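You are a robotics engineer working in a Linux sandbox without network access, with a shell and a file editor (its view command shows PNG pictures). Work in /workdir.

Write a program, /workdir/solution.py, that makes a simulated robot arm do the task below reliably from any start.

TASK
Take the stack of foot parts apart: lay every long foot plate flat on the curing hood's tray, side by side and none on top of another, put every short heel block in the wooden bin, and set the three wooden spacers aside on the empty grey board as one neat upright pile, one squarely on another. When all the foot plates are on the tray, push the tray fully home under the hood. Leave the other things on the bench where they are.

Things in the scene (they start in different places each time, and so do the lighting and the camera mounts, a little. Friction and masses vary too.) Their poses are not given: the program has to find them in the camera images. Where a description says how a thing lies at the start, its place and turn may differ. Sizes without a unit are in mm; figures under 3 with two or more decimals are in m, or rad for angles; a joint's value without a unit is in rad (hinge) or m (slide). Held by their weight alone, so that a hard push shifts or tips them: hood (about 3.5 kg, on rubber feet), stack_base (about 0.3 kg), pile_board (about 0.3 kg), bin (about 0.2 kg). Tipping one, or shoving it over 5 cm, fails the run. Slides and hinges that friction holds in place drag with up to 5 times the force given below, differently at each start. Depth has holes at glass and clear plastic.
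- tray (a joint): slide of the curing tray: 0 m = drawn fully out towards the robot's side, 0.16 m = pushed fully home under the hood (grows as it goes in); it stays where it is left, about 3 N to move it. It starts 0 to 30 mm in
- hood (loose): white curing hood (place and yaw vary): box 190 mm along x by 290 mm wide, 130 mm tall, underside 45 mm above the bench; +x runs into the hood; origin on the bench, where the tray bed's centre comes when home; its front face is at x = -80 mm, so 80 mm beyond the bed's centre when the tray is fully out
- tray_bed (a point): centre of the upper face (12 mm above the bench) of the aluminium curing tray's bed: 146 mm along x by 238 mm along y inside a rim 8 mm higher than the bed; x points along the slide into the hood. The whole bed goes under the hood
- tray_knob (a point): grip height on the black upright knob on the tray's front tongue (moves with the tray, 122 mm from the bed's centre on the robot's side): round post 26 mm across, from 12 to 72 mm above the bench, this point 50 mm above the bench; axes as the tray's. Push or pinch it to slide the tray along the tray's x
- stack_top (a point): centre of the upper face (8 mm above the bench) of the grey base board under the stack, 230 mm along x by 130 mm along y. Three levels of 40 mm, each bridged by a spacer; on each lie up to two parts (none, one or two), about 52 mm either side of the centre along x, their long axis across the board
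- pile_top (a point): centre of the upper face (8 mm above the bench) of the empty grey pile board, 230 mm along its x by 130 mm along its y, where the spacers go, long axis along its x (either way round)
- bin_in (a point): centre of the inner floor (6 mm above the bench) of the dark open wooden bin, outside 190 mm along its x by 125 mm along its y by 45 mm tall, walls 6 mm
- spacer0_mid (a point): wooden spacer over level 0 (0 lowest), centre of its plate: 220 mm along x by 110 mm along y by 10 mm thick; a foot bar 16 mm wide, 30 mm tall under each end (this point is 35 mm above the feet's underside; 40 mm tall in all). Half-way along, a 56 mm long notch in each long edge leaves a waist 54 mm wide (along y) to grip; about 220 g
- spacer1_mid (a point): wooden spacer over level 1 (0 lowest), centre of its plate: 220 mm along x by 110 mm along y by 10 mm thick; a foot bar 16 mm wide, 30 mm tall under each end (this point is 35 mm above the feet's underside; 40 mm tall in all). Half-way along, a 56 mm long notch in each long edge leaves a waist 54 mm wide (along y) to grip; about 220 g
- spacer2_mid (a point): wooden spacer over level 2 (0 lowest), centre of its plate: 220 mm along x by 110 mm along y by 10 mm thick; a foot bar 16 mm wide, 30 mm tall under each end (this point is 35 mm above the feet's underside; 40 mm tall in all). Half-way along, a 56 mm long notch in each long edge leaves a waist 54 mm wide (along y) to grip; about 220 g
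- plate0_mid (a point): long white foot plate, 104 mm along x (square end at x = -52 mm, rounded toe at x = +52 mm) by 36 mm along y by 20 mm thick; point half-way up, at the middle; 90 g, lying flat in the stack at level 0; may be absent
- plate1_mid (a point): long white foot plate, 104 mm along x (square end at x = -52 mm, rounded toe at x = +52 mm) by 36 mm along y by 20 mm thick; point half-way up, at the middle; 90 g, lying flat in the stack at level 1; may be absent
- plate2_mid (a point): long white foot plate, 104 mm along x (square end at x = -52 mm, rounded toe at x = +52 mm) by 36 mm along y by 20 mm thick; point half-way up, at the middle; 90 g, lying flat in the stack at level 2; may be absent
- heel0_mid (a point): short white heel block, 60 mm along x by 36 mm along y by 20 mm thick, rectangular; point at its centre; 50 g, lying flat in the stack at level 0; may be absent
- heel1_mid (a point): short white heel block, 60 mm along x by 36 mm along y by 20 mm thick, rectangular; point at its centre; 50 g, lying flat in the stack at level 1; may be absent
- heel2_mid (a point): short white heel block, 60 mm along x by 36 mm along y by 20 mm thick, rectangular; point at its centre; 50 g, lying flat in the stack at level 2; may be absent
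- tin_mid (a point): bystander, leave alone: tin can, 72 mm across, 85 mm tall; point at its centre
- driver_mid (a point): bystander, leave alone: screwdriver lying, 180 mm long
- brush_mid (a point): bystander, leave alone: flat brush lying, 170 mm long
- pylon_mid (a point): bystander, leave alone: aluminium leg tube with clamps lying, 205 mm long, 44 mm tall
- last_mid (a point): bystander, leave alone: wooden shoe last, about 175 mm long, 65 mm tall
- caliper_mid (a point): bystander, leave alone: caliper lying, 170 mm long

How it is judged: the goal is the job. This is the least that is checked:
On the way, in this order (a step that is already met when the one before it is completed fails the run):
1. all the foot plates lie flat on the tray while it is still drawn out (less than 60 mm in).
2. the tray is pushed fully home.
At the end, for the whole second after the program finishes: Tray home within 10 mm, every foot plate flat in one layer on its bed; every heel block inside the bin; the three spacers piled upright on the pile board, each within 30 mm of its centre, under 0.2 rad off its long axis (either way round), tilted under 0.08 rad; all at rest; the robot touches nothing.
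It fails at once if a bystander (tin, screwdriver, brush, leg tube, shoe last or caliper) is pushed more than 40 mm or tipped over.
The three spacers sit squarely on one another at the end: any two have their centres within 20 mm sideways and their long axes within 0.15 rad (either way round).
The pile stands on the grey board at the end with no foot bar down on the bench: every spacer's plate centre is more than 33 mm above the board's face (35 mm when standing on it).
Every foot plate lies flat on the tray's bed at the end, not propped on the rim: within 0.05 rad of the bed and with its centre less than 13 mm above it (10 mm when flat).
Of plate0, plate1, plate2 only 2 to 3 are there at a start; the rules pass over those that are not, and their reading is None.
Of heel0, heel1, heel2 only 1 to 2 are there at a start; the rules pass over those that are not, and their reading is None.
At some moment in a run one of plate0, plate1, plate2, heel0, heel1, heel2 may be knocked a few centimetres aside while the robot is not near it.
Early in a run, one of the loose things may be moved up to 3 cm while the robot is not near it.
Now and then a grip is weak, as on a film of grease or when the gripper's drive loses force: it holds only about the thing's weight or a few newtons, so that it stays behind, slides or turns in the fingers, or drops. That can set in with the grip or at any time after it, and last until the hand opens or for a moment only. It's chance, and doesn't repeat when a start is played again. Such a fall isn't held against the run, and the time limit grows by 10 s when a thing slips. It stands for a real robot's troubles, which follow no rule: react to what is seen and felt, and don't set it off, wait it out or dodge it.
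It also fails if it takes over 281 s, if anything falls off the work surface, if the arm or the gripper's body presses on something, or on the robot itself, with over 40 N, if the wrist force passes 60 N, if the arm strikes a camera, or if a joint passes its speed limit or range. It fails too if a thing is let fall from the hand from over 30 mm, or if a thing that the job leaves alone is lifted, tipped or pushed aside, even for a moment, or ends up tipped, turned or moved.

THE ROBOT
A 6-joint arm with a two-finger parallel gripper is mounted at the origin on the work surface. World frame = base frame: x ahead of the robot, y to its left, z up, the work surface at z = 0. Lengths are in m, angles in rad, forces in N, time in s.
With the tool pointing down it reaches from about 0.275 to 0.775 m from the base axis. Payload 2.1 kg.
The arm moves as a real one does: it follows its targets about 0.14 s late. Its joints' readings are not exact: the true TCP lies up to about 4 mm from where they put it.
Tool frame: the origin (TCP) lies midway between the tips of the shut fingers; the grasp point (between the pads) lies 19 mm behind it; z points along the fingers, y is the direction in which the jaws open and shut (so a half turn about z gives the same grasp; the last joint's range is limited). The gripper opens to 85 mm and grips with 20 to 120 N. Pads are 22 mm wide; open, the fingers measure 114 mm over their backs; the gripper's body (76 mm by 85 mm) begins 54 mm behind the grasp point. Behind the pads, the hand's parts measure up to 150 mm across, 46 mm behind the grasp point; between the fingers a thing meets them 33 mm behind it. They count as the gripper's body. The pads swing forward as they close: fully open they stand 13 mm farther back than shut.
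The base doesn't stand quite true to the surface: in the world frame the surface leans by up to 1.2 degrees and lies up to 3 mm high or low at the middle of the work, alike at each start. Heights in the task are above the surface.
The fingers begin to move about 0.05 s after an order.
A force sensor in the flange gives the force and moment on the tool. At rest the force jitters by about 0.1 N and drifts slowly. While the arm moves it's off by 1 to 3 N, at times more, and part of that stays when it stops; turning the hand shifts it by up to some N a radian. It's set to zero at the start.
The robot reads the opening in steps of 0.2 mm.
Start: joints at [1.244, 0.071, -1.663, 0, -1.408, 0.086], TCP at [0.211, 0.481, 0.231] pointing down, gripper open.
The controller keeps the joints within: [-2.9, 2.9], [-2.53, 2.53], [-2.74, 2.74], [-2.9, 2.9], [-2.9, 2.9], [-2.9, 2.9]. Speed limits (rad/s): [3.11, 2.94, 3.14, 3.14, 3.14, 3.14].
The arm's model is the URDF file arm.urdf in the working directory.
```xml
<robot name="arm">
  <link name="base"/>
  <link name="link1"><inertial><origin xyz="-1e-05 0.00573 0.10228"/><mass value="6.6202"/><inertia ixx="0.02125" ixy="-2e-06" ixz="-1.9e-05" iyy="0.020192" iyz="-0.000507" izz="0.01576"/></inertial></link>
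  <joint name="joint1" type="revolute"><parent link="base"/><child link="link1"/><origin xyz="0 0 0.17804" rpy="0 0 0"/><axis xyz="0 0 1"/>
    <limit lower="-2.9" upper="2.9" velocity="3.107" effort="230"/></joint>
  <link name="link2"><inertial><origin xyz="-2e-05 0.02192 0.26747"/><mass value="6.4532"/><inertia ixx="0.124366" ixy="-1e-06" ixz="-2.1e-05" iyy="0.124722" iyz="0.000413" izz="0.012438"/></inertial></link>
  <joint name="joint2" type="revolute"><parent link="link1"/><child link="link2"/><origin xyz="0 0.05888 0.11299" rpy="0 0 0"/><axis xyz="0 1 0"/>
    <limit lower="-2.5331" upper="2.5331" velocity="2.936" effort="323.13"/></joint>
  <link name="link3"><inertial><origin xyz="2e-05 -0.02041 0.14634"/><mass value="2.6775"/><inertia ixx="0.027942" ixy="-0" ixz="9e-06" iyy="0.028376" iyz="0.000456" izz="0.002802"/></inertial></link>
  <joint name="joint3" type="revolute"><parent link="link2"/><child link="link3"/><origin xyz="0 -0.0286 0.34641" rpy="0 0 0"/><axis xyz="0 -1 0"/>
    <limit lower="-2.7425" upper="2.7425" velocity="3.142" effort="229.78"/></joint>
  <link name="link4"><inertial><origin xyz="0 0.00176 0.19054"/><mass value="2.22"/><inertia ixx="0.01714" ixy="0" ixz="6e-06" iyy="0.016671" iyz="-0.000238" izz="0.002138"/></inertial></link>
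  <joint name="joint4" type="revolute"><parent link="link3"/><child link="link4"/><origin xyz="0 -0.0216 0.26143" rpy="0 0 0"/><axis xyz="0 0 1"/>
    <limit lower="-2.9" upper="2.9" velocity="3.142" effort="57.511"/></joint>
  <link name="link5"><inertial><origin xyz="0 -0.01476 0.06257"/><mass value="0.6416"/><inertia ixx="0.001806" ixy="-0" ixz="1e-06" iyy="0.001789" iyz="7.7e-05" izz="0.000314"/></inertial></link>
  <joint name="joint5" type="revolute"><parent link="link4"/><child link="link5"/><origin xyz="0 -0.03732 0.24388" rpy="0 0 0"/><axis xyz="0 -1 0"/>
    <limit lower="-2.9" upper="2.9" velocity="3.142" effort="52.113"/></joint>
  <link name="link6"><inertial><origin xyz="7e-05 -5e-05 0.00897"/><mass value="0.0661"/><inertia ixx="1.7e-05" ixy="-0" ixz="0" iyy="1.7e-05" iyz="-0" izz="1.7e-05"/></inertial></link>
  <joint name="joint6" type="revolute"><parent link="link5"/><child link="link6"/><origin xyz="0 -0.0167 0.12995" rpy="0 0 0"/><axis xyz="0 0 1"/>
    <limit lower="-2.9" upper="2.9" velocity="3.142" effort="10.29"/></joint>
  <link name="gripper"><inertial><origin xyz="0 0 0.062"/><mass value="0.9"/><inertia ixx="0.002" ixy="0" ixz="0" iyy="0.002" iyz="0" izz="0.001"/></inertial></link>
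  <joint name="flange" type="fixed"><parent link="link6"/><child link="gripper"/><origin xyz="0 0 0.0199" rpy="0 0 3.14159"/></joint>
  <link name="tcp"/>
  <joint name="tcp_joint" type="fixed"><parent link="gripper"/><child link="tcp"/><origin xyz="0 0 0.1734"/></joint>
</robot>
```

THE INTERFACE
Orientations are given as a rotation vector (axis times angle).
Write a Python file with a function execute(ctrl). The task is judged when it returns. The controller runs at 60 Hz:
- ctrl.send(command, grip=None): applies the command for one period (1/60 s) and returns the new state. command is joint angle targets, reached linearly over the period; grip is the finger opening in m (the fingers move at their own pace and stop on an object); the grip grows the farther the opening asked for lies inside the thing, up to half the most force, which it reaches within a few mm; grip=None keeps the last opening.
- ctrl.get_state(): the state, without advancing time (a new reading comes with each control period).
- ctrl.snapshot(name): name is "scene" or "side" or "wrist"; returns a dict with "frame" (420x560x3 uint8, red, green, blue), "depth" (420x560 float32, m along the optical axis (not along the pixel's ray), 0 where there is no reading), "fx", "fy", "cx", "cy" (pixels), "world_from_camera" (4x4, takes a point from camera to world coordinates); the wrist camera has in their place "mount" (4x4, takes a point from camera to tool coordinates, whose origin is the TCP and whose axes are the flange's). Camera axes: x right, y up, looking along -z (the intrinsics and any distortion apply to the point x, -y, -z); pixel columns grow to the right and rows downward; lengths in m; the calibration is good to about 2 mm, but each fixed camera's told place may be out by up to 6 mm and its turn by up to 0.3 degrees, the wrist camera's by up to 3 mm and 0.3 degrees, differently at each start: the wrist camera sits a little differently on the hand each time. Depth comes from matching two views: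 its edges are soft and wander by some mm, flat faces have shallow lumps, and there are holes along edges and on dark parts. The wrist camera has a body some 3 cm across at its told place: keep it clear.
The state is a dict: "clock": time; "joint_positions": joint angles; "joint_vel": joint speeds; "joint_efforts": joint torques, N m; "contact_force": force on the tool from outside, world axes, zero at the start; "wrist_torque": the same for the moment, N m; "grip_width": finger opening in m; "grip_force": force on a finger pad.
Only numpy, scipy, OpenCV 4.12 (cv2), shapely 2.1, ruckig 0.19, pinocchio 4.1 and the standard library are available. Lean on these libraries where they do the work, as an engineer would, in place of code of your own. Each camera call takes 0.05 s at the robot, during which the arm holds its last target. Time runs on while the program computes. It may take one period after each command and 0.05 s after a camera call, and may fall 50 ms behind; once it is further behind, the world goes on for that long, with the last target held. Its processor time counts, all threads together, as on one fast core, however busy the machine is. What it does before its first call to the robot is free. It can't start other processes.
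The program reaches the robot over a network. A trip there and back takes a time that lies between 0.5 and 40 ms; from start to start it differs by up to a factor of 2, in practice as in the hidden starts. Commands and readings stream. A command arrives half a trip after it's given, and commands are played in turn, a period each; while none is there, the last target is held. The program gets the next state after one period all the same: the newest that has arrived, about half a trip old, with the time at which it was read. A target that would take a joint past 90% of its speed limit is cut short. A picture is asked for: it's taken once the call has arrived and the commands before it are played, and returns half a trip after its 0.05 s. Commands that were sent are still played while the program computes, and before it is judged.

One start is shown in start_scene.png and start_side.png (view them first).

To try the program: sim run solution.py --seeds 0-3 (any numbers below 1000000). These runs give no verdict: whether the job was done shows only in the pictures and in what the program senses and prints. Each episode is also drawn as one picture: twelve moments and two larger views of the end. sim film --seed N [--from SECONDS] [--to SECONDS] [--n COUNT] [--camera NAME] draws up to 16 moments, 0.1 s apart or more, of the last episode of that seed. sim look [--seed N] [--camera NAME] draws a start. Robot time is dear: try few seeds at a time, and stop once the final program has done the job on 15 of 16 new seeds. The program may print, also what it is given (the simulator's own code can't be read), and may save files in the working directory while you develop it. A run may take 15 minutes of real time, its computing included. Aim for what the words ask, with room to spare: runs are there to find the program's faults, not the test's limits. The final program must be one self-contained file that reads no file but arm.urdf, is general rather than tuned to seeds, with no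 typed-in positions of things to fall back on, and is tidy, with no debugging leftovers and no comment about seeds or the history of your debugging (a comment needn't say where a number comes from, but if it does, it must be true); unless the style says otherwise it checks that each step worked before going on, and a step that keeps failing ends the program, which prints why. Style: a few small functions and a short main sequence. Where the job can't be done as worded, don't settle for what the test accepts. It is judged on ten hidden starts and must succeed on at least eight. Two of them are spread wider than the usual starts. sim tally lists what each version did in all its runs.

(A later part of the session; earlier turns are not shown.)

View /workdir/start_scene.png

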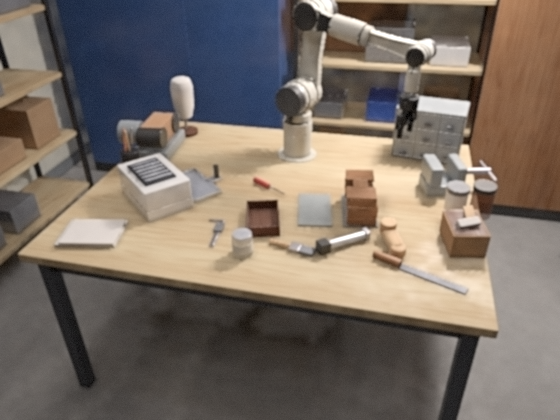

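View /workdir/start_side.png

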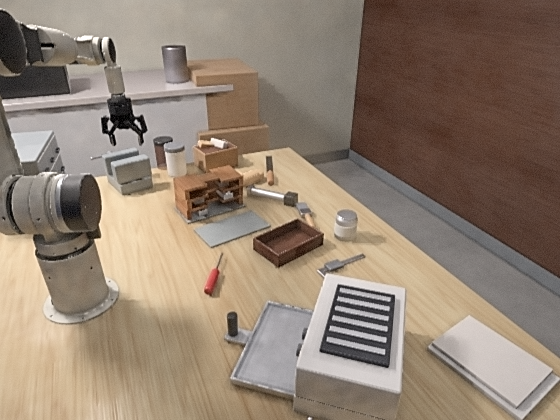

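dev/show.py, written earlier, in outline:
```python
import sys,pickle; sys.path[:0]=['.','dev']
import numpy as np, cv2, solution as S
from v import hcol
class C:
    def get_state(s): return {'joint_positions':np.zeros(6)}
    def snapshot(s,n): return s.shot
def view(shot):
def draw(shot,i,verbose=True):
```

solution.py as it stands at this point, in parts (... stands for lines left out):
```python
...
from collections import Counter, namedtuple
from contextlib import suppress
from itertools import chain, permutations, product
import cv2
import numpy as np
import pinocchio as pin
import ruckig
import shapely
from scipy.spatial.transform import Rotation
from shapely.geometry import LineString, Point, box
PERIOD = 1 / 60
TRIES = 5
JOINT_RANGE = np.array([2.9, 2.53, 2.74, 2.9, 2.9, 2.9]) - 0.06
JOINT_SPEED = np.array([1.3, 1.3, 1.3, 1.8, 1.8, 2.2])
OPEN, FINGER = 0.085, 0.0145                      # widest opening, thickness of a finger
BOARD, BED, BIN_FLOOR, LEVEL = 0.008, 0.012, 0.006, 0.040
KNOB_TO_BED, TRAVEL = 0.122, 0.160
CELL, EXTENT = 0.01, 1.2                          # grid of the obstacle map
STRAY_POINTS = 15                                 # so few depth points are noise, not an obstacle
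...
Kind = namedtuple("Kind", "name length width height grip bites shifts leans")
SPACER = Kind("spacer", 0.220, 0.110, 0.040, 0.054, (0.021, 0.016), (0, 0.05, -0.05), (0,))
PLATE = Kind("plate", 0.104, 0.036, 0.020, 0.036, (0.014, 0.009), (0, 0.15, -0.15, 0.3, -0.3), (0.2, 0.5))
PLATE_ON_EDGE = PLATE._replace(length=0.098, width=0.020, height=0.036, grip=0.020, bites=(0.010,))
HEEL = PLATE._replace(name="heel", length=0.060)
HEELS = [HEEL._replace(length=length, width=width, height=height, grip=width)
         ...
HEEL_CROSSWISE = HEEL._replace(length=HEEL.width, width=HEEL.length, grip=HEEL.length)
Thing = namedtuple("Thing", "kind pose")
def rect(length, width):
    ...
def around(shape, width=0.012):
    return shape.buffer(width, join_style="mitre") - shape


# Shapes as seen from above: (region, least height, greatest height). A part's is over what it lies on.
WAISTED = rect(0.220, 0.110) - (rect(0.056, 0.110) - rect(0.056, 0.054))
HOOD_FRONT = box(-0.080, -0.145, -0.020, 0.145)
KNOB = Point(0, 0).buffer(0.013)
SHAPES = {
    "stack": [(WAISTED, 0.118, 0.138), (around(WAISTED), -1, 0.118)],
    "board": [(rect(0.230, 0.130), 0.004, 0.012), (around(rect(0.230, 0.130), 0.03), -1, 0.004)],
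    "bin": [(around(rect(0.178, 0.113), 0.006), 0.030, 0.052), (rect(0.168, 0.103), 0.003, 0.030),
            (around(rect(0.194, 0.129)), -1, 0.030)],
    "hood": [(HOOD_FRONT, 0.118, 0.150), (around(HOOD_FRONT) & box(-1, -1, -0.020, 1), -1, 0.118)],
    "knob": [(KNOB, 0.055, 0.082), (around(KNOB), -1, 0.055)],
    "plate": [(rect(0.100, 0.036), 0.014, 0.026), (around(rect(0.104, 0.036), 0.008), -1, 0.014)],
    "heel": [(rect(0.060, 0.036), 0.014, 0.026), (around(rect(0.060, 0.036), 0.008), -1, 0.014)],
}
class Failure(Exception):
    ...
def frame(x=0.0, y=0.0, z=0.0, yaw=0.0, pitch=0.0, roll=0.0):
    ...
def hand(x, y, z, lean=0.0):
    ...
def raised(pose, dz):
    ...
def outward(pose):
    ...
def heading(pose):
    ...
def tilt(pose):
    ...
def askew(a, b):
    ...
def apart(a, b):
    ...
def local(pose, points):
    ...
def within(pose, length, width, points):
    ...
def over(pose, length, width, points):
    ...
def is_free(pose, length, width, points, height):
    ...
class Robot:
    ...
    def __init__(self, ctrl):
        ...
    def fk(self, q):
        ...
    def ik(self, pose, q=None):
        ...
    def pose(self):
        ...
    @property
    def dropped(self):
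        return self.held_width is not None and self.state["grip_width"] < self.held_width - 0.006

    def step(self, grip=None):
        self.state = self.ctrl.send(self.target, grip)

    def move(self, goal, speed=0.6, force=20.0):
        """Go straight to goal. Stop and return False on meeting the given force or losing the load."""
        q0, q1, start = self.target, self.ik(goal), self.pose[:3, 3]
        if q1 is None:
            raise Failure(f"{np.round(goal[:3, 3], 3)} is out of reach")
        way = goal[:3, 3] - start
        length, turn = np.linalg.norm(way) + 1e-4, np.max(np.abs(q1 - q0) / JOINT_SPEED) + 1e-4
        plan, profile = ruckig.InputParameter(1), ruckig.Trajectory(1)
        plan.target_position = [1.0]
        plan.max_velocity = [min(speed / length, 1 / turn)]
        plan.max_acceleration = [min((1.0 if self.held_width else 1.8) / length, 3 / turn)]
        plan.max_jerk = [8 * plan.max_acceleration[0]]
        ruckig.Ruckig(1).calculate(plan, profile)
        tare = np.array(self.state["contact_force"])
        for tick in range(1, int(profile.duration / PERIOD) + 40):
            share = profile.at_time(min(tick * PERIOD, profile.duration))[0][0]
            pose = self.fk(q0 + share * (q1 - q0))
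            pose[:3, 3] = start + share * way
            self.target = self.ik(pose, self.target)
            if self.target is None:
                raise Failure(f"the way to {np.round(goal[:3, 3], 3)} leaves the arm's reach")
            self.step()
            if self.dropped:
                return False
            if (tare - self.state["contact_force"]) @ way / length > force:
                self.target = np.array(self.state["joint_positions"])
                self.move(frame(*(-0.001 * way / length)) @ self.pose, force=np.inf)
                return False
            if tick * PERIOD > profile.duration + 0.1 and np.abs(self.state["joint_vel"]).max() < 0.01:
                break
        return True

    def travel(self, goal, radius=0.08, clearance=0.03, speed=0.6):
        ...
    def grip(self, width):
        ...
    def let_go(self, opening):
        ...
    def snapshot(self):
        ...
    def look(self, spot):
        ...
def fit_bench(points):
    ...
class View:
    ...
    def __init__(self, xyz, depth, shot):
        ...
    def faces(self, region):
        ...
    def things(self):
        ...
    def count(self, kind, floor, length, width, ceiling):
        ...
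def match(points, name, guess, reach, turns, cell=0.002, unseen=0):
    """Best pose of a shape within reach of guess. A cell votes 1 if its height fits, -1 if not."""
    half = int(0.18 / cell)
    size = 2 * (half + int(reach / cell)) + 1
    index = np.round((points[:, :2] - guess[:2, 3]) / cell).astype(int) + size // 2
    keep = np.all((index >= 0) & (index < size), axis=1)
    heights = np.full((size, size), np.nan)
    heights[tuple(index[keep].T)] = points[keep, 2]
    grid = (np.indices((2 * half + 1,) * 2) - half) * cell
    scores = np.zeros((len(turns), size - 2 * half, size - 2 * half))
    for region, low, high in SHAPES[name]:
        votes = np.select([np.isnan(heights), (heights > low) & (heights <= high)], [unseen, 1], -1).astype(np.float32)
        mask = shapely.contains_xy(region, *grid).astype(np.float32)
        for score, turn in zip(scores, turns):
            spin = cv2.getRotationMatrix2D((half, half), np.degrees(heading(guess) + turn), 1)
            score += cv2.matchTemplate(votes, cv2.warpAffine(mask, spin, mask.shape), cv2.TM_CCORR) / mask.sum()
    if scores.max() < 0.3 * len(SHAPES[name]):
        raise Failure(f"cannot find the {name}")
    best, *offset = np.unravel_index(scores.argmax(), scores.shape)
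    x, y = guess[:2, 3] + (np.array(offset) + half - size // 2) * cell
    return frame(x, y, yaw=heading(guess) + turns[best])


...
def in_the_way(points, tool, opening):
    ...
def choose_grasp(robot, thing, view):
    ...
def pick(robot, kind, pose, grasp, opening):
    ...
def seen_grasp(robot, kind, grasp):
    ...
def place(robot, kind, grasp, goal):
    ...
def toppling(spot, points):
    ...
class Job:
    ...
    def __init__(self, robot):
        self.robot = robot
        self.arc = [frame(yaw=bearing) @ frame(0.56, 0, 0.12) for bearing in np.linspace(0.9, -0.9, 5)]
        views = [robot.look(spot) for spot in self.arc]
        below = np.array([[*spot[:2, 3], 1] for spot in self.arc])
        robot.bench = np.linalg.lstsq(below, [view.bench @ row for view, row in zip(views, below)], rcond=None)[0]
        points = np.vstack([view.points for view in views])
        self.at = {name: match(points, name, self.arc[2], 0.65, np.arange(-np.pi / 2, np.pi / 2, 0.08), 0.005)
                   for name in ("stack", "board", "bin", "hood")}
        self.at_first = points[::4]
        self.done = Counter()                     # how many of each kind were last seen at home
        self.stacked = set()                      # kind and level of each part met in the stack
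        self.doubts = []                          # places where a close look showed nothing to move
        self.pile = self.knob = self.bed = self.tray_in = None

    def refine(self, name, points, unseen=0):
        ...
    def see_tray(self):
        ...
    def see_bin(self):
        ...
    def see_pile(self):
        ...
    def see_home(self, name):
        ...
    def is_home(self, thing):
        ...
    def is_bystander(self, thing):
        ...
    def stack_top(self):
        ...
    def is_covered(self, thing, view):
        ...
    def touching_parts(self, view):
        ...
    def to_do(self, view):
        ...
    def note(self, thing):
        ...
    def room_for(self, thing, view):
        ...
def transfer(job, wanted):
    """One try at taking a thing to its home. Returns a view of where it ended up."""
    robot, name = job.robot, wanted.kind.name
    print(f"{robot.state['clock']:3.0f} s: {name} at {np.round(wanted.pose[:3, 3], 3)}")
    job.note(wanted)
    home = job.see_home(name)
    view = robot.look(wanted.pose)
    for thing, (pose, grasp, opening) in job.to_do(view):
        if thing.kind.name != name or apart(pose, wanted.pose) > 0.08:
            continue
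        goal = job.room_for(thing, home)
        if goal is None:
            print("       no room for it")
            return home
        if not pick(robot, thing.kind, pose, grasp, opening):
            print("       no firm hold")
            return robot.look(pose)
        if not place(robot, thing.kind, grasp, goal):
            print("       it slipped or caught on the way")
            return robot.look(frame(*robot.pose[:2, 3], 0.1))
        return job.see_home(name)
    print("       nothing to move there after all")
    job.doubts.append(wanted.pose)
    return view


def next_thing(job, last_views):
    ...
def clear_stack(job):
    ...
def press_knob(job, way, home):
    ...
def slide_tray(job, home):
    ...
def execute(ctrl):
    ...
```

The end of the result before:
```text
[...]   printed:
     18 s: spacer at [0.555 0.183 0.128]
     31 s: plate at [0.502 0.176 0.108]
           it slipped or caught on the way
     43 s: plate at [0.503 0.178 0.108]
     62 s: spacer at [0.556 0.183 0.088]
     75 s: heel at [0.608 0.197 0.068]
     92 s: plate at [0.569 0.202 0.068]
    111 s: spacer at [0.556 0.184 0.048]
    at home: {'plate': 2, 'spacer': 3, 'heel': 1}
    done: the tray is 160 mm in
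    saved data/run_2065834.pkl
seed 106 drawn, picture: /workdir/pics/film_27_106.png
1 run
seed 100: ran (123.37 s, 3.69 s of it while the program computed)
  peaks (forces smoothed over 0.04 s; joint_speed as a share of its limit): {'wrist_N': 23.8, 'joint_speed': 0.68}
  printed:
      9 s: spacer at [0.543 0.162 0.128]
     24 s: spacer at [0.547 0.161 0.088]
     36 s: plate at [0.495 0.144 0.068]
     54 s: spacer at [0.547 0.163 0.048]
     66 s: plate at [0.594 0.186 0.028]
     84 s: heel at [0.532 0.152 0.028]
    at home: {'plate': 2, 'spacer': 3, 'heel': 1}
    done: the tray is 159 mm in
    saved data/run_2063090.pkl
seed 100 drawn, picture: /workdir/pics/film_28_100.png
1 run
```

```bash
cd /workdir; python3 - <<'E'
import sys; sys.path[:0]=['.','dev']
from show import *
shots,log=load('data/run_2065834.pkl')
idx=[i for i,s in enumerate(shots) if 73<s['state']['clock']<97 and s['state']['grip_width']>.08]
print([(i,round(shots[i]['state']['clock'])) for i in idx])
j=S.Job.__new__(S.Job); j.at={'stack':S.frame(.556,.183,0,.3)}; j.done=S.Counter(spacer=2); ims=[]
for i in idx:
    s=shots[i]; v,T=view(s)
    if S.apart(T@s['mount'],j.at['stack'])>.1: continue
    im=cv2.resize(s['frame'][...,::-1],None,fx=3,fy=3)
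    for kind,pose in j.touching_parts(v):
        W=np.linalg.inv(T@s['mount']); q=np.array([[a*kind.length/2,b*kind.width/2,0,1] for a,b in((1,1),(1,-1),(-1,-1),(-1,1))])@pose.T
        q[:,2]+=q[:,:2]@v.bench[:2]+v.bench[2]; q=q@W.T
        uv=np.c_[s['cx']+s['fx']*q[:,0]/-q[:,2],s['cy']-s['fy']*q[:,1]/-q[:,2]]*3+1
        cv2.polylines(im,[uv.round().astype(np.int32)],True,(0,255,0),1)
    ims.append(im[100:700,600:1100])
cv2.imwrite('m.png',np.hstack(ims))
E
```

View /workdir/m.png

```text
[(23, 75), (24, 77), (25, 79), (27, 90), (28, 92), (29, 94), (30, 96)]
```

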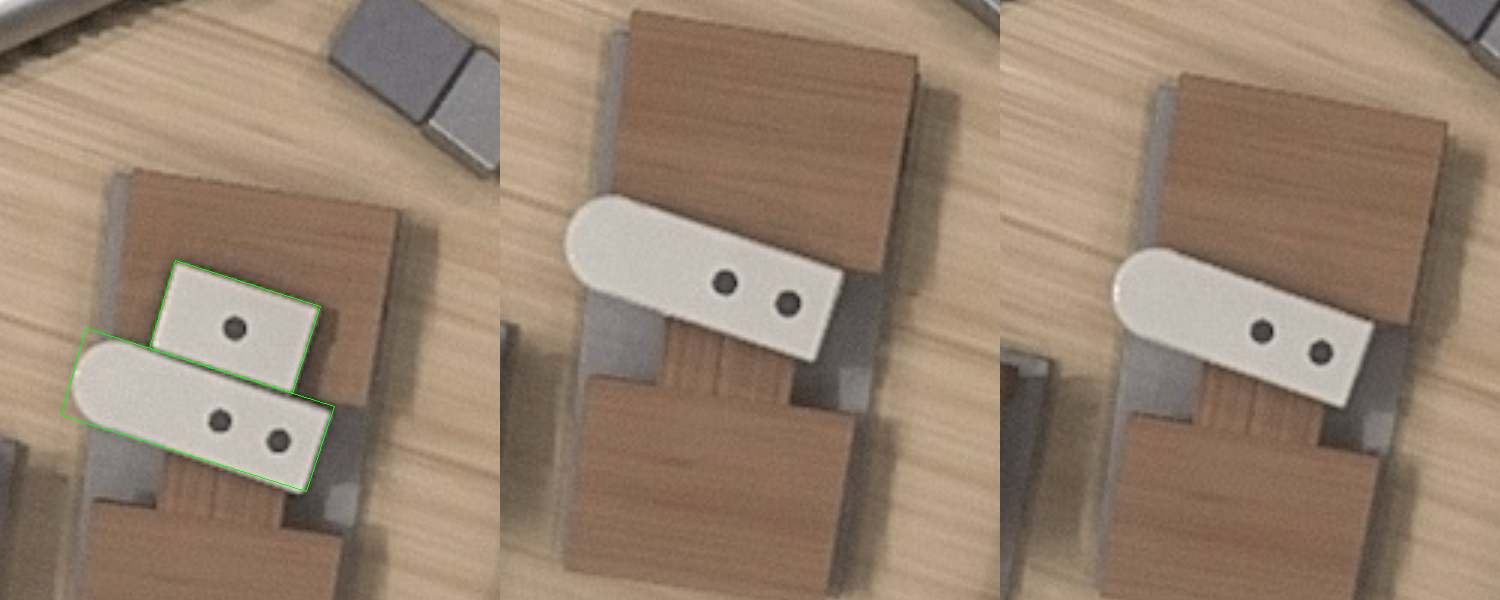

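```bash
cd /workdir; cat > dev/marg.py <<'E'
import sys,glob,re,inspect; sys.path[:0]=['.','dev']
from show import *
from multiprocessing import Pool
cv2.setNumThreads(1)
src=inspect.getsource(S.match).replace('0.3 * len','-9 * len').replace('return frame(x, y, yaw=heading(guess) + turns[best])','return frame(x, y, yaw=heading(guess) + turns[best]),scores.max()/len(SHAPES[name])')
exec(src,S.__dict__)
def run(f):
    P=np.vstack([view(s)[0].points for s in load(f)[0][:5]]); o=[]; tn=np.arange(-np.pi/2,np.pi/2,.08)
    for n in ('stack','board','bin','hood'):
        p,a=S.match(P,n,S.frame(.56),.65,tn,.005)
        far=P[~S.within(p@S.frame(-.05*(n=='hood')),*((.12,.33) if n=='hood' else (.25,.15)),P)]
        q,b=S.match(far,n,S.frame(.56),.65,tn,.005)
        r=np.hypot(*p[:2,3]); u,c_=S.match(P[np.hypot(P[:,0],P[:,1])<r+(.03 if n!='hood' else -.03)],n,S.frame(.56),.65,tn,.005)
        o.append('%s r%.2f %.2f/%.2f cut %.2f(%.0f)'%(n,r,a,b,c_,S.apart(u,p)*1e3))
    return ' | '.join(o)
for r in Pool(4).map(run,sorted(glob.glob('data/run_19*.pkl')+glob.glob('data/run_20*.pkl'))): print(r)
E
python3 dev/marg.py
```

```text
stack r0.50 0.85/0.36 cut 0.58(5) | board r0.58 0.97/0.61 cut 0.59(221) | bin r0.47 0.71/0.33 cut 0.50(5) | hood r0.71 0.69/0.51 cut 0.70(0)
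stack r0.64 0.80/0.36 cut 0.52(5) | board r0.62 0.98/0.57 cut 0.61(5) | bin r0.50 0.78/0.33 cut 0.55(5) | hood r0.70 0.69/0.53 cut 0.68(5)
stack r0.59 0.80/0.36 cut 0.50(0) | board r0.64 0.98/0.67 cut 0.60(0) | bin r0.64 0.74/0.33 cut 0.56(0) | hood r0.71 0.68/0.53 cut 0.71(5)
stack r0.50 0.85/0.36 cut 0.58(5) | board r0.58 0.97/0.61 cut 0.59(221) | bin r0.47 0.71/0.33 cut 0.50(5) | hood r0.71 0.69/0.51 cut 0.70(0)
stack r0.53 0.80/0.35 cut 0.52(0) | board r0.61 0.97/0.61 cut 0.62(7) | bin r0.51 0.67/0.33 cut 0.49(0) | hood r0.70 0.68/0.53 cut 0.70(0)
stack r0.59 0.80/0.35 cut 0.52(0) | board r0.65 0.97/0.66 cut 0.63(7) | bin r0.67 0.71/0.33 cut 0.57(5) | hood r0.72 0.72/0.50 cut 0.74(5)
stack r0.57 0.77/0.35 cut 0.50(5) | board r0.58 0.99/0.65 cut 0.61(5) | bin r0.58 0.68/0.33 cut 0.56(7) | hood r0.72 0.72/0.52 cut 0.71(5)
stack r0.59 0.76/0.36 cut 0.48(5) | board r0.52 0.98/0.61 cut 0.61(7) | bin r0.56 0.76/0.33 cut 0.53(7) | hood r0.70 0.69/0.51 cut 0.72(5)
```

```bash
cd /workdir; python3 - <<'E'
s=open('solution.py').read()
def rep(a,b):
    global s
    assert s.count(a)==1,(a,s.count(a)); s=s.replace(a,b)
rep("(rect(0.230, 0.130), 0.004, 0.012)","(rect(0.230, 0.130), 0.004, 0.0105)")
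rep("frame(0.56, 0, 0.12)","frame(0.58, 0, 0.16)")
rep("speed=0.6, force=20.0","speed=0.6, force=28.0")
rep("    job.note(wanted)\n","")
rep("        goal = job.room_for(thing, home)\n","        job.note(thing)\n        goal = job.room_for(thing, home)\n")
open('solution.py','w').write(s)
E
sed -n 1,345p solution.py; time sim run solution.py --seeds 200-207 > log8.txt; grep -v -E "printed|drawn" log8.txt | sed 's/(forces smoothed.*limit)//'
```

```text
"""Take the stack of foot parts apart: plates on the curing tray, heels in the bin, spacers in a pile.

Everything is measured with the wrist camera, anew before and after each move. Poses are 4x4 matrices
with the world's x and y, and with z as the height above the bench. A thing's pose is the centre of
its upper face, with x along its length.
"""
from collections import Counter, namedtuple
from contextlib import suppress
from itertools import chain, permutations, product

import cv2
import numpy as np
import pinocchio as pin
import ruckig
import shapely
from scipy.spatial.transform import Rotation
from shapely.geometry import LineString, Point, box

PERIOD = 1 / 60
TRIES = 5
JOINT_RANGE = np.array([2.9, 2.53, 2.74, 2.9, 2.9, 2.9]) - 0.06
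JOINT_SPEED = np.array([1.3, 1.3, 1.3, 1.8, 1.8, 2.2])
OPEN, FINGER = 0.085, 0.0145                      # widest opening, thickness of a finger
BOARD, BED, BIN_FLOOR, LEVEL = 0.008, 0.012, 0.006, 0.040
KNOB_TO_BED, TRAVEL = 0.122, 0.160
CELL, EXTENT = 0.01, 1.2                          # grid of the obstacle map
STRAY_POINTS = 15                                 # so few depth points are noise, not an obstacle

# A thing as it lies, with the ways to hold it, best first. grip: width between the jaws; bites: how far
# the finger tips go below the upper face; shifts: where they hold, as a share of the length from its
# middle; leans: how far the hand leans back, which keeps the camera off the hood.
Kind = namedtuple("Kind", "name length width height grip bites shifts leans")
SPACER = Kind("spacer", 0.220, 0.110, 0.040, 0.054, (0.021, 0.016), (0, 0.05, -0.05), (0,))
PLATE = Kind("plate", 0.104, 0.036, 0.020, 0.036, (0.014, 0.009), (0, 0.15, -0.15, 0.3, -0.3), (0.2, 0.5))
PLATE_ON_EDGE = PLATE._replace(length=0.098, width=0.020, height=0.036, grip=0.020, bites=(0.010,))
HEEL = PLATE._replace(name="heel", length=0.060)
HEELS = [HEEL._replace(length=length, width=width, height=height, grip=width)
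         for length, width, height in permutations((HEEL.length, HEEL.width, HEEL.height))]
HEEL_CROSSWISE = HEEL._replace(length=HEEL.width, width=HEEL.length, grip=HEEL.length)
Thing = namedtuple("Thing", "kind pose")


def rect(length, width):
    return box(-length / 2, -width / 2, length / 2, width / 2)


def around(shape, width=0.012):
    return shape.buffer(width, join_style="mitre") - shape


# Shapes as seen from above: (region, least height, greatest height). A part's is over what it lies on.
WAISTED = rect(0.220, 0.110) - (rect(0.056, 0.110) - rect(0.056, 0.054))
HOOD_FRONT = box(-0.080, -0.145, -0.020, 0.145)
KNOB = Point(0, 0).buffer(0.013)
SHAPES = {
    "stack": [(WAISTED, 0.118, 0.138), (around(WAISTED), -1, 0.118)],
    "board": [(rect(0.230, 0.130), 0.004, 0.0105), (around(rect(0.230, 0.130), 0.03), -1, 0.004)],
    "bin": [(around(rect(0.178, 0.113), 0.006), 0.030, 0.052), (rect(0.168, 0.103), 0.003, 0.030),
            (around(rect(0.194, 0.129)), -1, 0.030)],
    "hood": [(HOOD_FRONT, 0.118, 0.150), (around(HOOD_FRONT) & box(-1, -1, -0.020, 1), -1, 0.118)],
    "knob": [(KNOB, 0.055, 0.082), (around(KNOB), -1, 0.055)],
    "plate": [(rect(0.100, 0.036), 0.014, 0.026), (around(rect(0.104, 0.036), 0.008), -1, 0.014)],
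    "heel": [(rect(0.060, 0.036), 0.014, 0.026), (around(rect(0.060, 0.036), 0.008), -1, 0.014)],
}


class Failure(Exception):
    """A step that cannot be done; the message says why."""


# ---------------------------------------------------------------- geometry

def frame(x=0.0, y=0.0, z=0.0, yaw=0.0, pitch=0.0, roll=0.0):
    pose = np.eye(4)
    pose[:3, :3] = Rotation.from_euler("ZYX", [yaw, pitch, roll]).as_matrix()
    pose[:3, 3] = x, y, z
    return pose


def hand(x, y, z, lean=0.0):
    """Tool pose with the fingers down and the camera on the +x side, leaning away from that side."""
    return frame(x, y, z, pitch=-lean, roll=np.pi)


def raised(pose, dz):
    return frame(z=dz) @ pose


def outward(pose):
    """The pose, or the same turned by half a turn, whichever points away from the robot."""
    return pose if pose[:2, 0] @ pose[:2, 3] > 0 else pose @ frame(yaw=np.pi)


def heading(pose):
    return np.arctan2(pose[1, 0], pose[0, 0])


def tilt(pose):
    return np.arccos(min(1.0, abs(pose[2, 2])))


def askew(a, b):
    """The angle between two long axes, either way round."""
    return np.arcsin(abs(np.sin(heading(a) - heading(b))))


def apart(a, b):
    return np.linalg.norm(a[:2, 3] - b[:2, 3])


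def local(pose, points):
    return (points - pose[:3, 3]) @ pose[:3, :3]


def within(pose, length, width, points):
    """Which points lie above or below a rectangle at pose."""
    return np.all(np.abs(local(pose, points)[:, :2]) < [length / 2, width / 2], axis=1)


def over(pose, length, width, points):
    """The points above or below a rectangle at pose, in its coordinates."""
    return local(pose, points[within(pose, length, width, points)])


def is_free(pose, length, width, points, height):
    """Whether nothing rises more than height above a rectangle at pose."""
    return np.count_nonzero(over(pose, length, width, points)[:, 2] > height) < STRAY_POINTS


# ---------------------------------------------------------------- the robot

class Robot:
    """Straight-line motion, the gripper and the wrist camera, with a coarse map of what stands where."""

    def __init__(self, ctrl):
        self.model = pin.buildModelFromUrdf("arm.urdf")
        self.data = self.model.createData()
        self.tcp = self.model.getFrameId("tcp")
        self.bench = np.zeros(3)                  # the bench's plane: z = a x + b y + c
        self.heights = np.zeros((round(2 * EXTENT / CELL),) * 2)
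        self.held_width = None
        self.ctrl = ctrl
        self.mount = np.array(ctrl.snapshot("wrist")["mount"])
        self.state = ctrl.get_state()
        self.target = np.array(self.state["joint_positions"])

    def fk(self, q):
        pin.framesForwardKinematics(self.model, self.data, np.array(q))
        pose = self.data.oMf[self.tcp].homogeneous.copy()
        pose[2, 3] -= self.bench @ [*pose[:2, 3], 1]
        return pose

    def ik(self, pose, q=None):
        """Joint angles for a tool pose, elbow up, or None if it is out of reach."""
        if q is None:
            bearing = np.arctan2(pose[1, 3], pose[0, 3])
            q = np.array([bearing, 0.3, -1.7, 0, -1.1, (bearing - heading(pose) + np.pi) % (2 * np.pi) - np.pi])
        for _ in range(40):
            now = self.fk(q)
            error = np.r_[pose[:3, 3] - now[:3, 3], pin.log3(pose[:3, :3] @ now[:3, :3].T)]
            if np.linalg.norm(error) < 1e-5:
                return q if np.all(np.abs(q) < JOINT_RANGE) else None
            jacobian = pin.computeFrameJacobian(self.model, self.data, q, self.tcp, pin.LOCAL_WORLD_ALIGNED)
            q = q + np.clip(np.linalg.solve(jacobian, error), -0.3, 0.3)
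        return None

    @property
    def pose(self):
        return self.fk(self.target)

    @property
    def dropped(self):
        return self.held_width is not None and self.state["grip_width"] < self.held_width - 0.006

    def step(self, grip=None):
        self.state = self.ctrl.send(self.target, grip)

    def move(self, goal, speed=0.6, force=28.0):
        """Go straight to goal. Stop and return False on meeting the given force or losing the load."""
        q0, q1, start = self.target, self.ik(goal), self.pose[:3, 3]
        if q1 is None:
            raise Failure(f"{np.round(goal[:3, 3], 3)} is out of reach")
        way = goal[:3, 3] - start
        length, turn = np.linalg.norm(way) + 1e-4, np.max(np.abs(q1 - q0) / JOINT_SPEED) + 1e-4
        plan, profile = ruckig.InputParameter(1), ruckig.Trajectory(1)
        plan.target_position = [1.0]
        plan.max_velocity = [min(speed / length, 1 / turn)]
        plan.max_acceleration = [min((1.0 if self.held_width else 1.8) / length, 3 / turn)]
        plan.max_jerk = [8 * plan.max_acceleration[0]]
        ruckig.Ruckig(1).calculate(plan, profile)
        tare = np.array(self.state["contact_force"])
        for tick in range(1, int(profile.duration / PERIOD) + 40):
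            share = profile.at_time(min(tick * PERIOD, profile.duration))[0][0]
            pose = self.fk(q0 + share * (q1 - q0))
            pose[:3, 3] = start + share * way
            self.target = self.ik(pose, self.target)
            if self.target is None:
                raise Failure(f"the way to {np.round(goal[:3, 3], 3)} leaves the arm's reach")
            self.step()
            if self.dropped:
                return False
            if (tare - self.state["contact_force"]) @ way / length > force:
                self.target = np.array(self.state["joint_positions"])
                self.move(frame(*(-0.001 * way / length)) @ self.pose, force=np.inf)
                return False
            if tick * PERIOD > profile.duration + 0.1 and np.abs(self.state["joint_vel"]).max() < 0.01:
                break
        return True

    def travel(self, goal, radius=0.08, clearance=0.03, speed=0.6):
        """Go to goal, or to above it, staying clear of all that stands within radius of the way."""
        start = self.pose
        cells = np.argwhere(self.heights > 0.005)
        lane = LineString([start[:2, 3], goal[:2, 3]]).buffer(radius)
        inside = shapely.contains_xy(lane, (cells + 0.5) * CELL - EXTENT)
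        safe = self.heights[tuple(cells[inside].T)].max(initial=0) + clearance
        stops = [raised(start, safe - start[2, 3])] if start[2, 3] < safe else []
        return all(self.move(stop, speed) for stop in stops + [raised(goal, max(0, safe - goal[2, 3]))])

    def grip(self, width):
        """Move the fingers and wait until they stand still."""
        widths = []
        while len(widths) < 14 or (np.ptp(widths[-6:]) > 0.0005 and len(widths) < 120):
            self.step(width)
            widths.append(self.state["grip_width"])

    def let_go(self, opening):
        self.held_width = None
        self.grip(opening)
        self.move(self.pose @ frame(z=-0.045))

    def snapshot(self):
        """The wrist camera's points in tool coordinates, their depth, and the picture itself."""
        shot = self.ctrl.snapshot("wrist")
        depth = cv2.medianBlur(shot["depth"], 5)
        row, column = np.indices(depth.shape)
        rays = np.dstack([(column - shot["cx"]) / shot["fx"], (shot["cy"] - row) / shot["fy"], -np.ones(depth.shape)])
        return (rays * depth[..., None]) @ self.mount[:3, :3].T + self.mount[:3, 3], depth, shot

    def look(self, spot):
        """Take the camera to straight above spot, bring the obstacle map up to date and return the view."""
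        x, y, z = spot[:3, 3]
        eye = frame(yaw=np.arctan2(y, x)) @ hand(np.clip(np.hypot(x, y), 0.38, 0.78), 0, z + 0.42, lean=0.14)
        self.step(OPEN)
        if not self.travel(eye @ frame(*-self.mount[:3, 3])):
            raise Failure("the hand ran into something")
        points, depth, shot = self.snapshot()
        pose = self.fk(self.state["joint_positions"])
        view = View(points @ pose[:3, :3].T + pose[:3, 3], depth, shot)
        cells = ((view.points[:, :2] + EXTENT) / CELL).astype(int)
        seen_from_above = np.linalg.norm(view.points[:, :2] - eye[:2, 3], axis=1) < 0.15
        self.heights[tuple(cells[seen_from_above].T)] = 0
        np.maximum.at(self.heights, tuple(cells.T), view.points[:, 2])
        return view


# ---------------------------------------------------------------- seeing

def fit_bench(points):
    """Coefficients of z = a x + b y + c for the lowest large plane among the points."""
    low = points[np.abs(points[:, 2]) < 0.025][::15]
    rows = np.c_[low[:, :2], np.ones(len(low))]
    keep = np.ones(len(low), bool)
    for margin in (0.004, 0.002, 0.001, 0.001, 0.001, 0.002, 0.002, 0.002):
        plane = np.linalg.lstsq(rows[keep], low[keep, 2], rcond=None)[0]
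        error = low[:, 2] - rows @ plane
        keep = (error < margin) & (error > -0.01)
    return plane


class View:
    """One depth picture as points above the bench, without the hand and the smear along edges."""

    def __init__(self, xyz, depth, shot):
        near = cv2.dilate(((depth > 0) & (depth < 0.2)).astype(np.uint8), np.ones((13, 13)))
        void = cv2.dilate((depth == 0).astype(np.uint8), np.ones((3, 3)))
        self.valid = (near + void == 0) & (np.abs(xyz[..., :2]).max(axis=2) < EXTENT)
        self.border = np.pad(near[1:-1, 1:-1] > 0, 1, constant_values=True)
        self.bench = fit_bench(xyz[self.valid])
        xyz[..., 2] -= xyz[..., :2] @ self.bench[:2] + self.bench[2]
        self.slope = np.hypot(*np.gradient(cv2.blur(xyz[..., 2], (3, 3)))) * shot["fx"] / np.maximum(depth, 0.1)
        _, saturation, brightness = cv2.split(cv2.cvtColor(cv2.blur(shot["frame"], (3, 3)), cv2.COLOR_RGB2HSV))
        self.white = (saturation < 64) & (brightness > 0.6 * np.median(brightness[self.valid]))
        self.xyz, self.points = xyz, xyz[self.valid & (self.slope < 5)]

    def faces(self, region):
        """Pose, length and width of each smooth raised face in a region of the picture, if wholly in view."""
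        smooth = region & self.valid & (self.slope < 1) & (self.xyz[..., 2] > 0.015)
        _, labels, stats, _ = cv2.connectedComponentsWithStats(smooth.astype(np.uint8), connectivity=4)
        for label in np.flatnonzero(stats[1:, cv2.CC_STAT_AREA] > 80) + 1:
            core = labels == label
            whole = cv2.dilate(core.astype(np.uint8), np.ones((7, 7))) > 0
            if np.any(whole & self.border):
                continue
            normal = np.linalg.eigh(np.cov(self.xyz[core].T))[1][:, 0]
            plane = frame(*self.xyz[core].mean(axis=0))
            plane[:3, :3] = Rotation.align_vectors(normal * np.sign(normal[2]), [0, 0, 1])[0].as_matrix()
            points = local(plane, self.xyz[whole])
            middle, size, angle = cv2.minAreaRect(points[np.abs(points[:, 2]) < 0.005, :2].astype(np.float32))
            pose = plane @ frame(*middle, yaw=np.radians(angle + 90 * (size[1] > size[0])))
            yield pose, max(size), min(size)

    def things(self):
        """The white parts in view, then the spacers. A heel comes twice: it can be gripped either way."""
        for kinds, region in (((PLATE, PLATE_ON_EDGE, *HEELS), self.white), ((SPACER,), self.valid)):
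            for kind, (pose, length, width) in product(kinds, self.faces(region)):
                if kind.length < kind.width:
                    pose, length, width = pose @ frame(yaw=np.pi / 2), width, length
                fits = np.allclose([length, width], [kind.length, kind.width], rtol=0.04, atol=0.005)
                if fits and pose[2, 3] > kind.height - 0.003:
                    yield Thing(kind, pose)

    def count(self, kind, floor, length, width, ceiling):
        """How many parts lie on a floor and below a ceiling: by volume, since they may touch each other."""
        points = over(floor, length, width, self.points)
        points = points[(points[:, 2] > 0.012) & (points[:, 2] < ceiling)]
        one_per_cell = np.unique(np.round(points[:, :2] / 0.002), axis=0, return_index=True)[1]
        volume = points[one_per_cell, 2].sum() * 0.002 ** 2
        return int(volume / (kind.length * kind.width * kind.height) + 0.7)     # soft edges hide some of it


def match(points, name, guess, reach, turns, cell=0.002, unseen=0):
    """Best pose of a shape within reach of guess. A cell votes 1 if its height fits, -1 if not."""
    half = int(0.18 / cell)
    size = 2 * (half + int(reach / cell)) + 1
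    index = np.round((points[:, :2] - guess[:2, 3]) / cell).astype(int) + size // 2
    keep = np.all((index >= 0) & (index < size), axis=1)
    heights = np.full((size, size), np.nan)
    heights[tuple(index[keep].T)] = points[keep, 2]
    grid = (np.indices((2 * half + 1,) * 2) - half) * cell
    scores = np.zeros((len(turns), size - 2 * half, size - 2 * half))
    for region, low, high in SHAPES[name]:
        votes = np.select([np.isnan(heights), (heights > low) & (heights <= high)], [unseen, 1], -1).astype(np.float32)
        mask = shapely.contains_xy(region, *grid).astype(np.float32)
        for score, turn in zip(scores, turns):
            spin = cv2.getRotationMatrix2D((half, half), np.degrees(heading(guess) + turn), 1)
            score += cv2.matchTemplate(votes, cv2.warpAffine(mask, spin, mask.shape), cv2.TM_CCORR) / mask.sum()
    if scores.max() < 0.3 * len(SHAPES[name]):
        raise Failure(f"cannot find the {name}")
    best, *offset = np.unravel_index(scores.argmax(), scores.shape)
    x, y = guess[:2, 3] + (np.array(offset) + half - size // 2) * cell
    return frame(x, y, yaw=heading(guess) + turns[best])


# ---------------------------------------------------------------- handling
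seed 200: ran (164.97 s, 4.69 s of it while the program computed)
  peaks : {'wrist_N': 17.25, 'joint_speed': 0.67}
     17 s: spacer at [ 0.569 -0.093  0.128]
     30 s: plate at [ 0.518 -0.108  0.108]
           it slipped or caught on the way
     40 s: plate at [ 0.52  -0.105  0.108]
           it slipped or caught on the way
     50 s: plate at [ 0.523 -0.106  0.108]
     66 s: spacer at [ 0.569 -0.097  0.088]
     78 s: plate at [ 0.515 -0.111  0.068]
     94 s: heel at [ 0.62  -0.086  0.068]
    111 s: spacer at [ 0.569 -0.095  0.048]
    124 s: plate at [ 0.619 -0.083  0.028]
    at home: {'plate': 3, 'spacer': 3, 'heel': 1}
    done: the tray is 159 mm in
seed 201: ran (149.36 s, 4.5 s of it while the program computed)
  peaks : {'wrist_N': 21.7, 'joint_speed': 0.66}
     17 s: spacer at [ 0.47  -0.052  0.128]
     34 s: plate at [ 0.519 -0.032  0.108]
     49 s: spacer at [ 0.473 -0.053  0.088]
     64 s: heel at [ 0.421 -0.072  0.068]
     80 s: spacer at [ 0.474 -0.049  0.048]
     94 s: plate at [ 0.517 -0.034  0.028]
    108 s: heel at [ 0.443 -0.112  0.028]
    at home: {'plate': 2, 'spacer': 3, 'heel': 2}
    done: the tray is 160 mm in
seed 202: ran (168.82 s, 4.99 s of it while the program computed)
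  peaks : {'wrist_N': 16.46, 'joint_speed': 0.69}
     10 s: spacer at [0.559 0.253 0.128]
     23 s: heel at [0.511 0.237 0.108]
     40 s: plate at [0.608 0.271 0.108]
     58 s: spacer at [0.559 0.253 0.088]
           it slipped or caught on the way
     67 s: spacer at [0.558 0.255 0.088]
     80 s: plate at [0.611 0.276 0.068]
     98 s: spacer at [0.559 0.253 0.048]
    111 s: plate at [0.502 0.295 0.028]
    129 s: heel at [0.608 0.274 0.028]
    at home: {'plate': 3, 'spacer': 3, 'heel': 2}
    done: the tray is 158 mm in
seed 203: ran (132.11 s, 3.48 s of it while the program computed)
  peaks : {'wrist_N': 14.88, 'joint_speed': 0.68}
      9 s: spacer at [0.486 0.007 0.128]
     26 s: plate at [0.536 0.018 0.108]
     43 s: spacer at [0.488 0.005 0.088]
     59 s: plate at [0.537 0.016 0.068]
     76 s: heel at [ 0.413 -0.012  0.068]
     92 s: spacer at [0.485 0.003 0.048]
    at home: {'plate': 2, 'spacer': 3, 'heel': 1}
    done: the tray is 157 mm in
seed 204: ran (148.08 s, 4.42 s of it while the program computed)
  peaks : {'wrist_N': 19.53, 'joint_speed': 0.66}
      9 s: spacer at [ 0.563 -0.115  0.128]
     27 s: plate at [ 0.61  -0.098  0.108]
     43 s: spacer at [ 0.563 -0.116  0.088]
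     60 s: plate at [ 0.511 -0.127  0.068]
     76 s: spacer at [ 0.559 -0.114  0.048]
     93 s: plate at [ 0.643 -0.135  0.028]
    107 s: heel at [ 0.51  -0.127  0.028]
    at home: {'plate': 3, 'spacer': 3, 'heel': 1}
    done: the tray is 159 mm in
seed 205: ran (168.11 s, 4.92 s of it while the program computed)
  peaks : {'wrist_N': 11.77, 'joint_speed': 0.64}
     10 s: spacer at [0.448 0.458 0.128]
     26 s: plate at [0.501 0.455 0.108]
     47 s: spacer at [0.45  0.458 0.088]
     63 s: plate at [0.5   0.452 0.068]
     83 s: spacer at [0.448 0.453 0.048]
     97 s: plate at [0.433 0.422 0.028]
           it slipped or caught on the way
    107 s: plate at [0.431 0.423 0.028]
    127 s: heel at [0.501 0.457 0.028]
    at home: {'plate': 3, 'spacer': 3, 'heel': 1}
    done: the tray is 159 mm in
seed 206: ran (143.57 s, 3.92 s of it while the program computed)
  peaks : {'wrist_N': 19.04, 'joint_speed': 0.67}
     18 s: spacer at [ 0.575 -0.04   0.128]
     31 s: spacer at [ 0.575 -0.043  0.088]
     44 s: plate at [ 0.53  -0.063  0.068]
           it slipped or caught on the way
     54 s: plate at [ 0.529 -0.063  0.068]
     72 s: spacer at [ 0.578 -0.04   0.048]
     84 s: plate at [ 0.526 -0.062  0.028]
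    102 s: heel at [ 0.623 -0.023  0.028]
    at home: {'plate': 2, 'spacer': 3, 'heel': 1}
    done: the tray is 159 mm in
seed 207: ran (181.4 s, 5.23 s of it while the program computed)
  peaks : {'wrist_N': 21.65, 'joint_speed': 0.68}
     18 s: spacer at [0.564 0.048 0.128]
     34 s: plate at [0.619 0.054 0.108]
     52 s: heel at [0.515 0.041 0.108]
     68 s: spacer at [0.567 0.045 0.088]
     83 s: plate at [0.516 0.041 0.068]
    101 s: spacer at [0.568 0.046 0.048]
    115 s: heel at [0.493 0.006 0.028]
    129 s: plate at [0.612 0.056 0.028]
           it slipped or caught on the way
    140 s: plate at [0.616 0.054 0.028]
    at home: {'plate': 3, 'spacer': 3, 'heel': 2}
    done: the tray is 159 mm in
8 run

real	6m30.065s
user	0m0.026s
sys	0m0.008s
```

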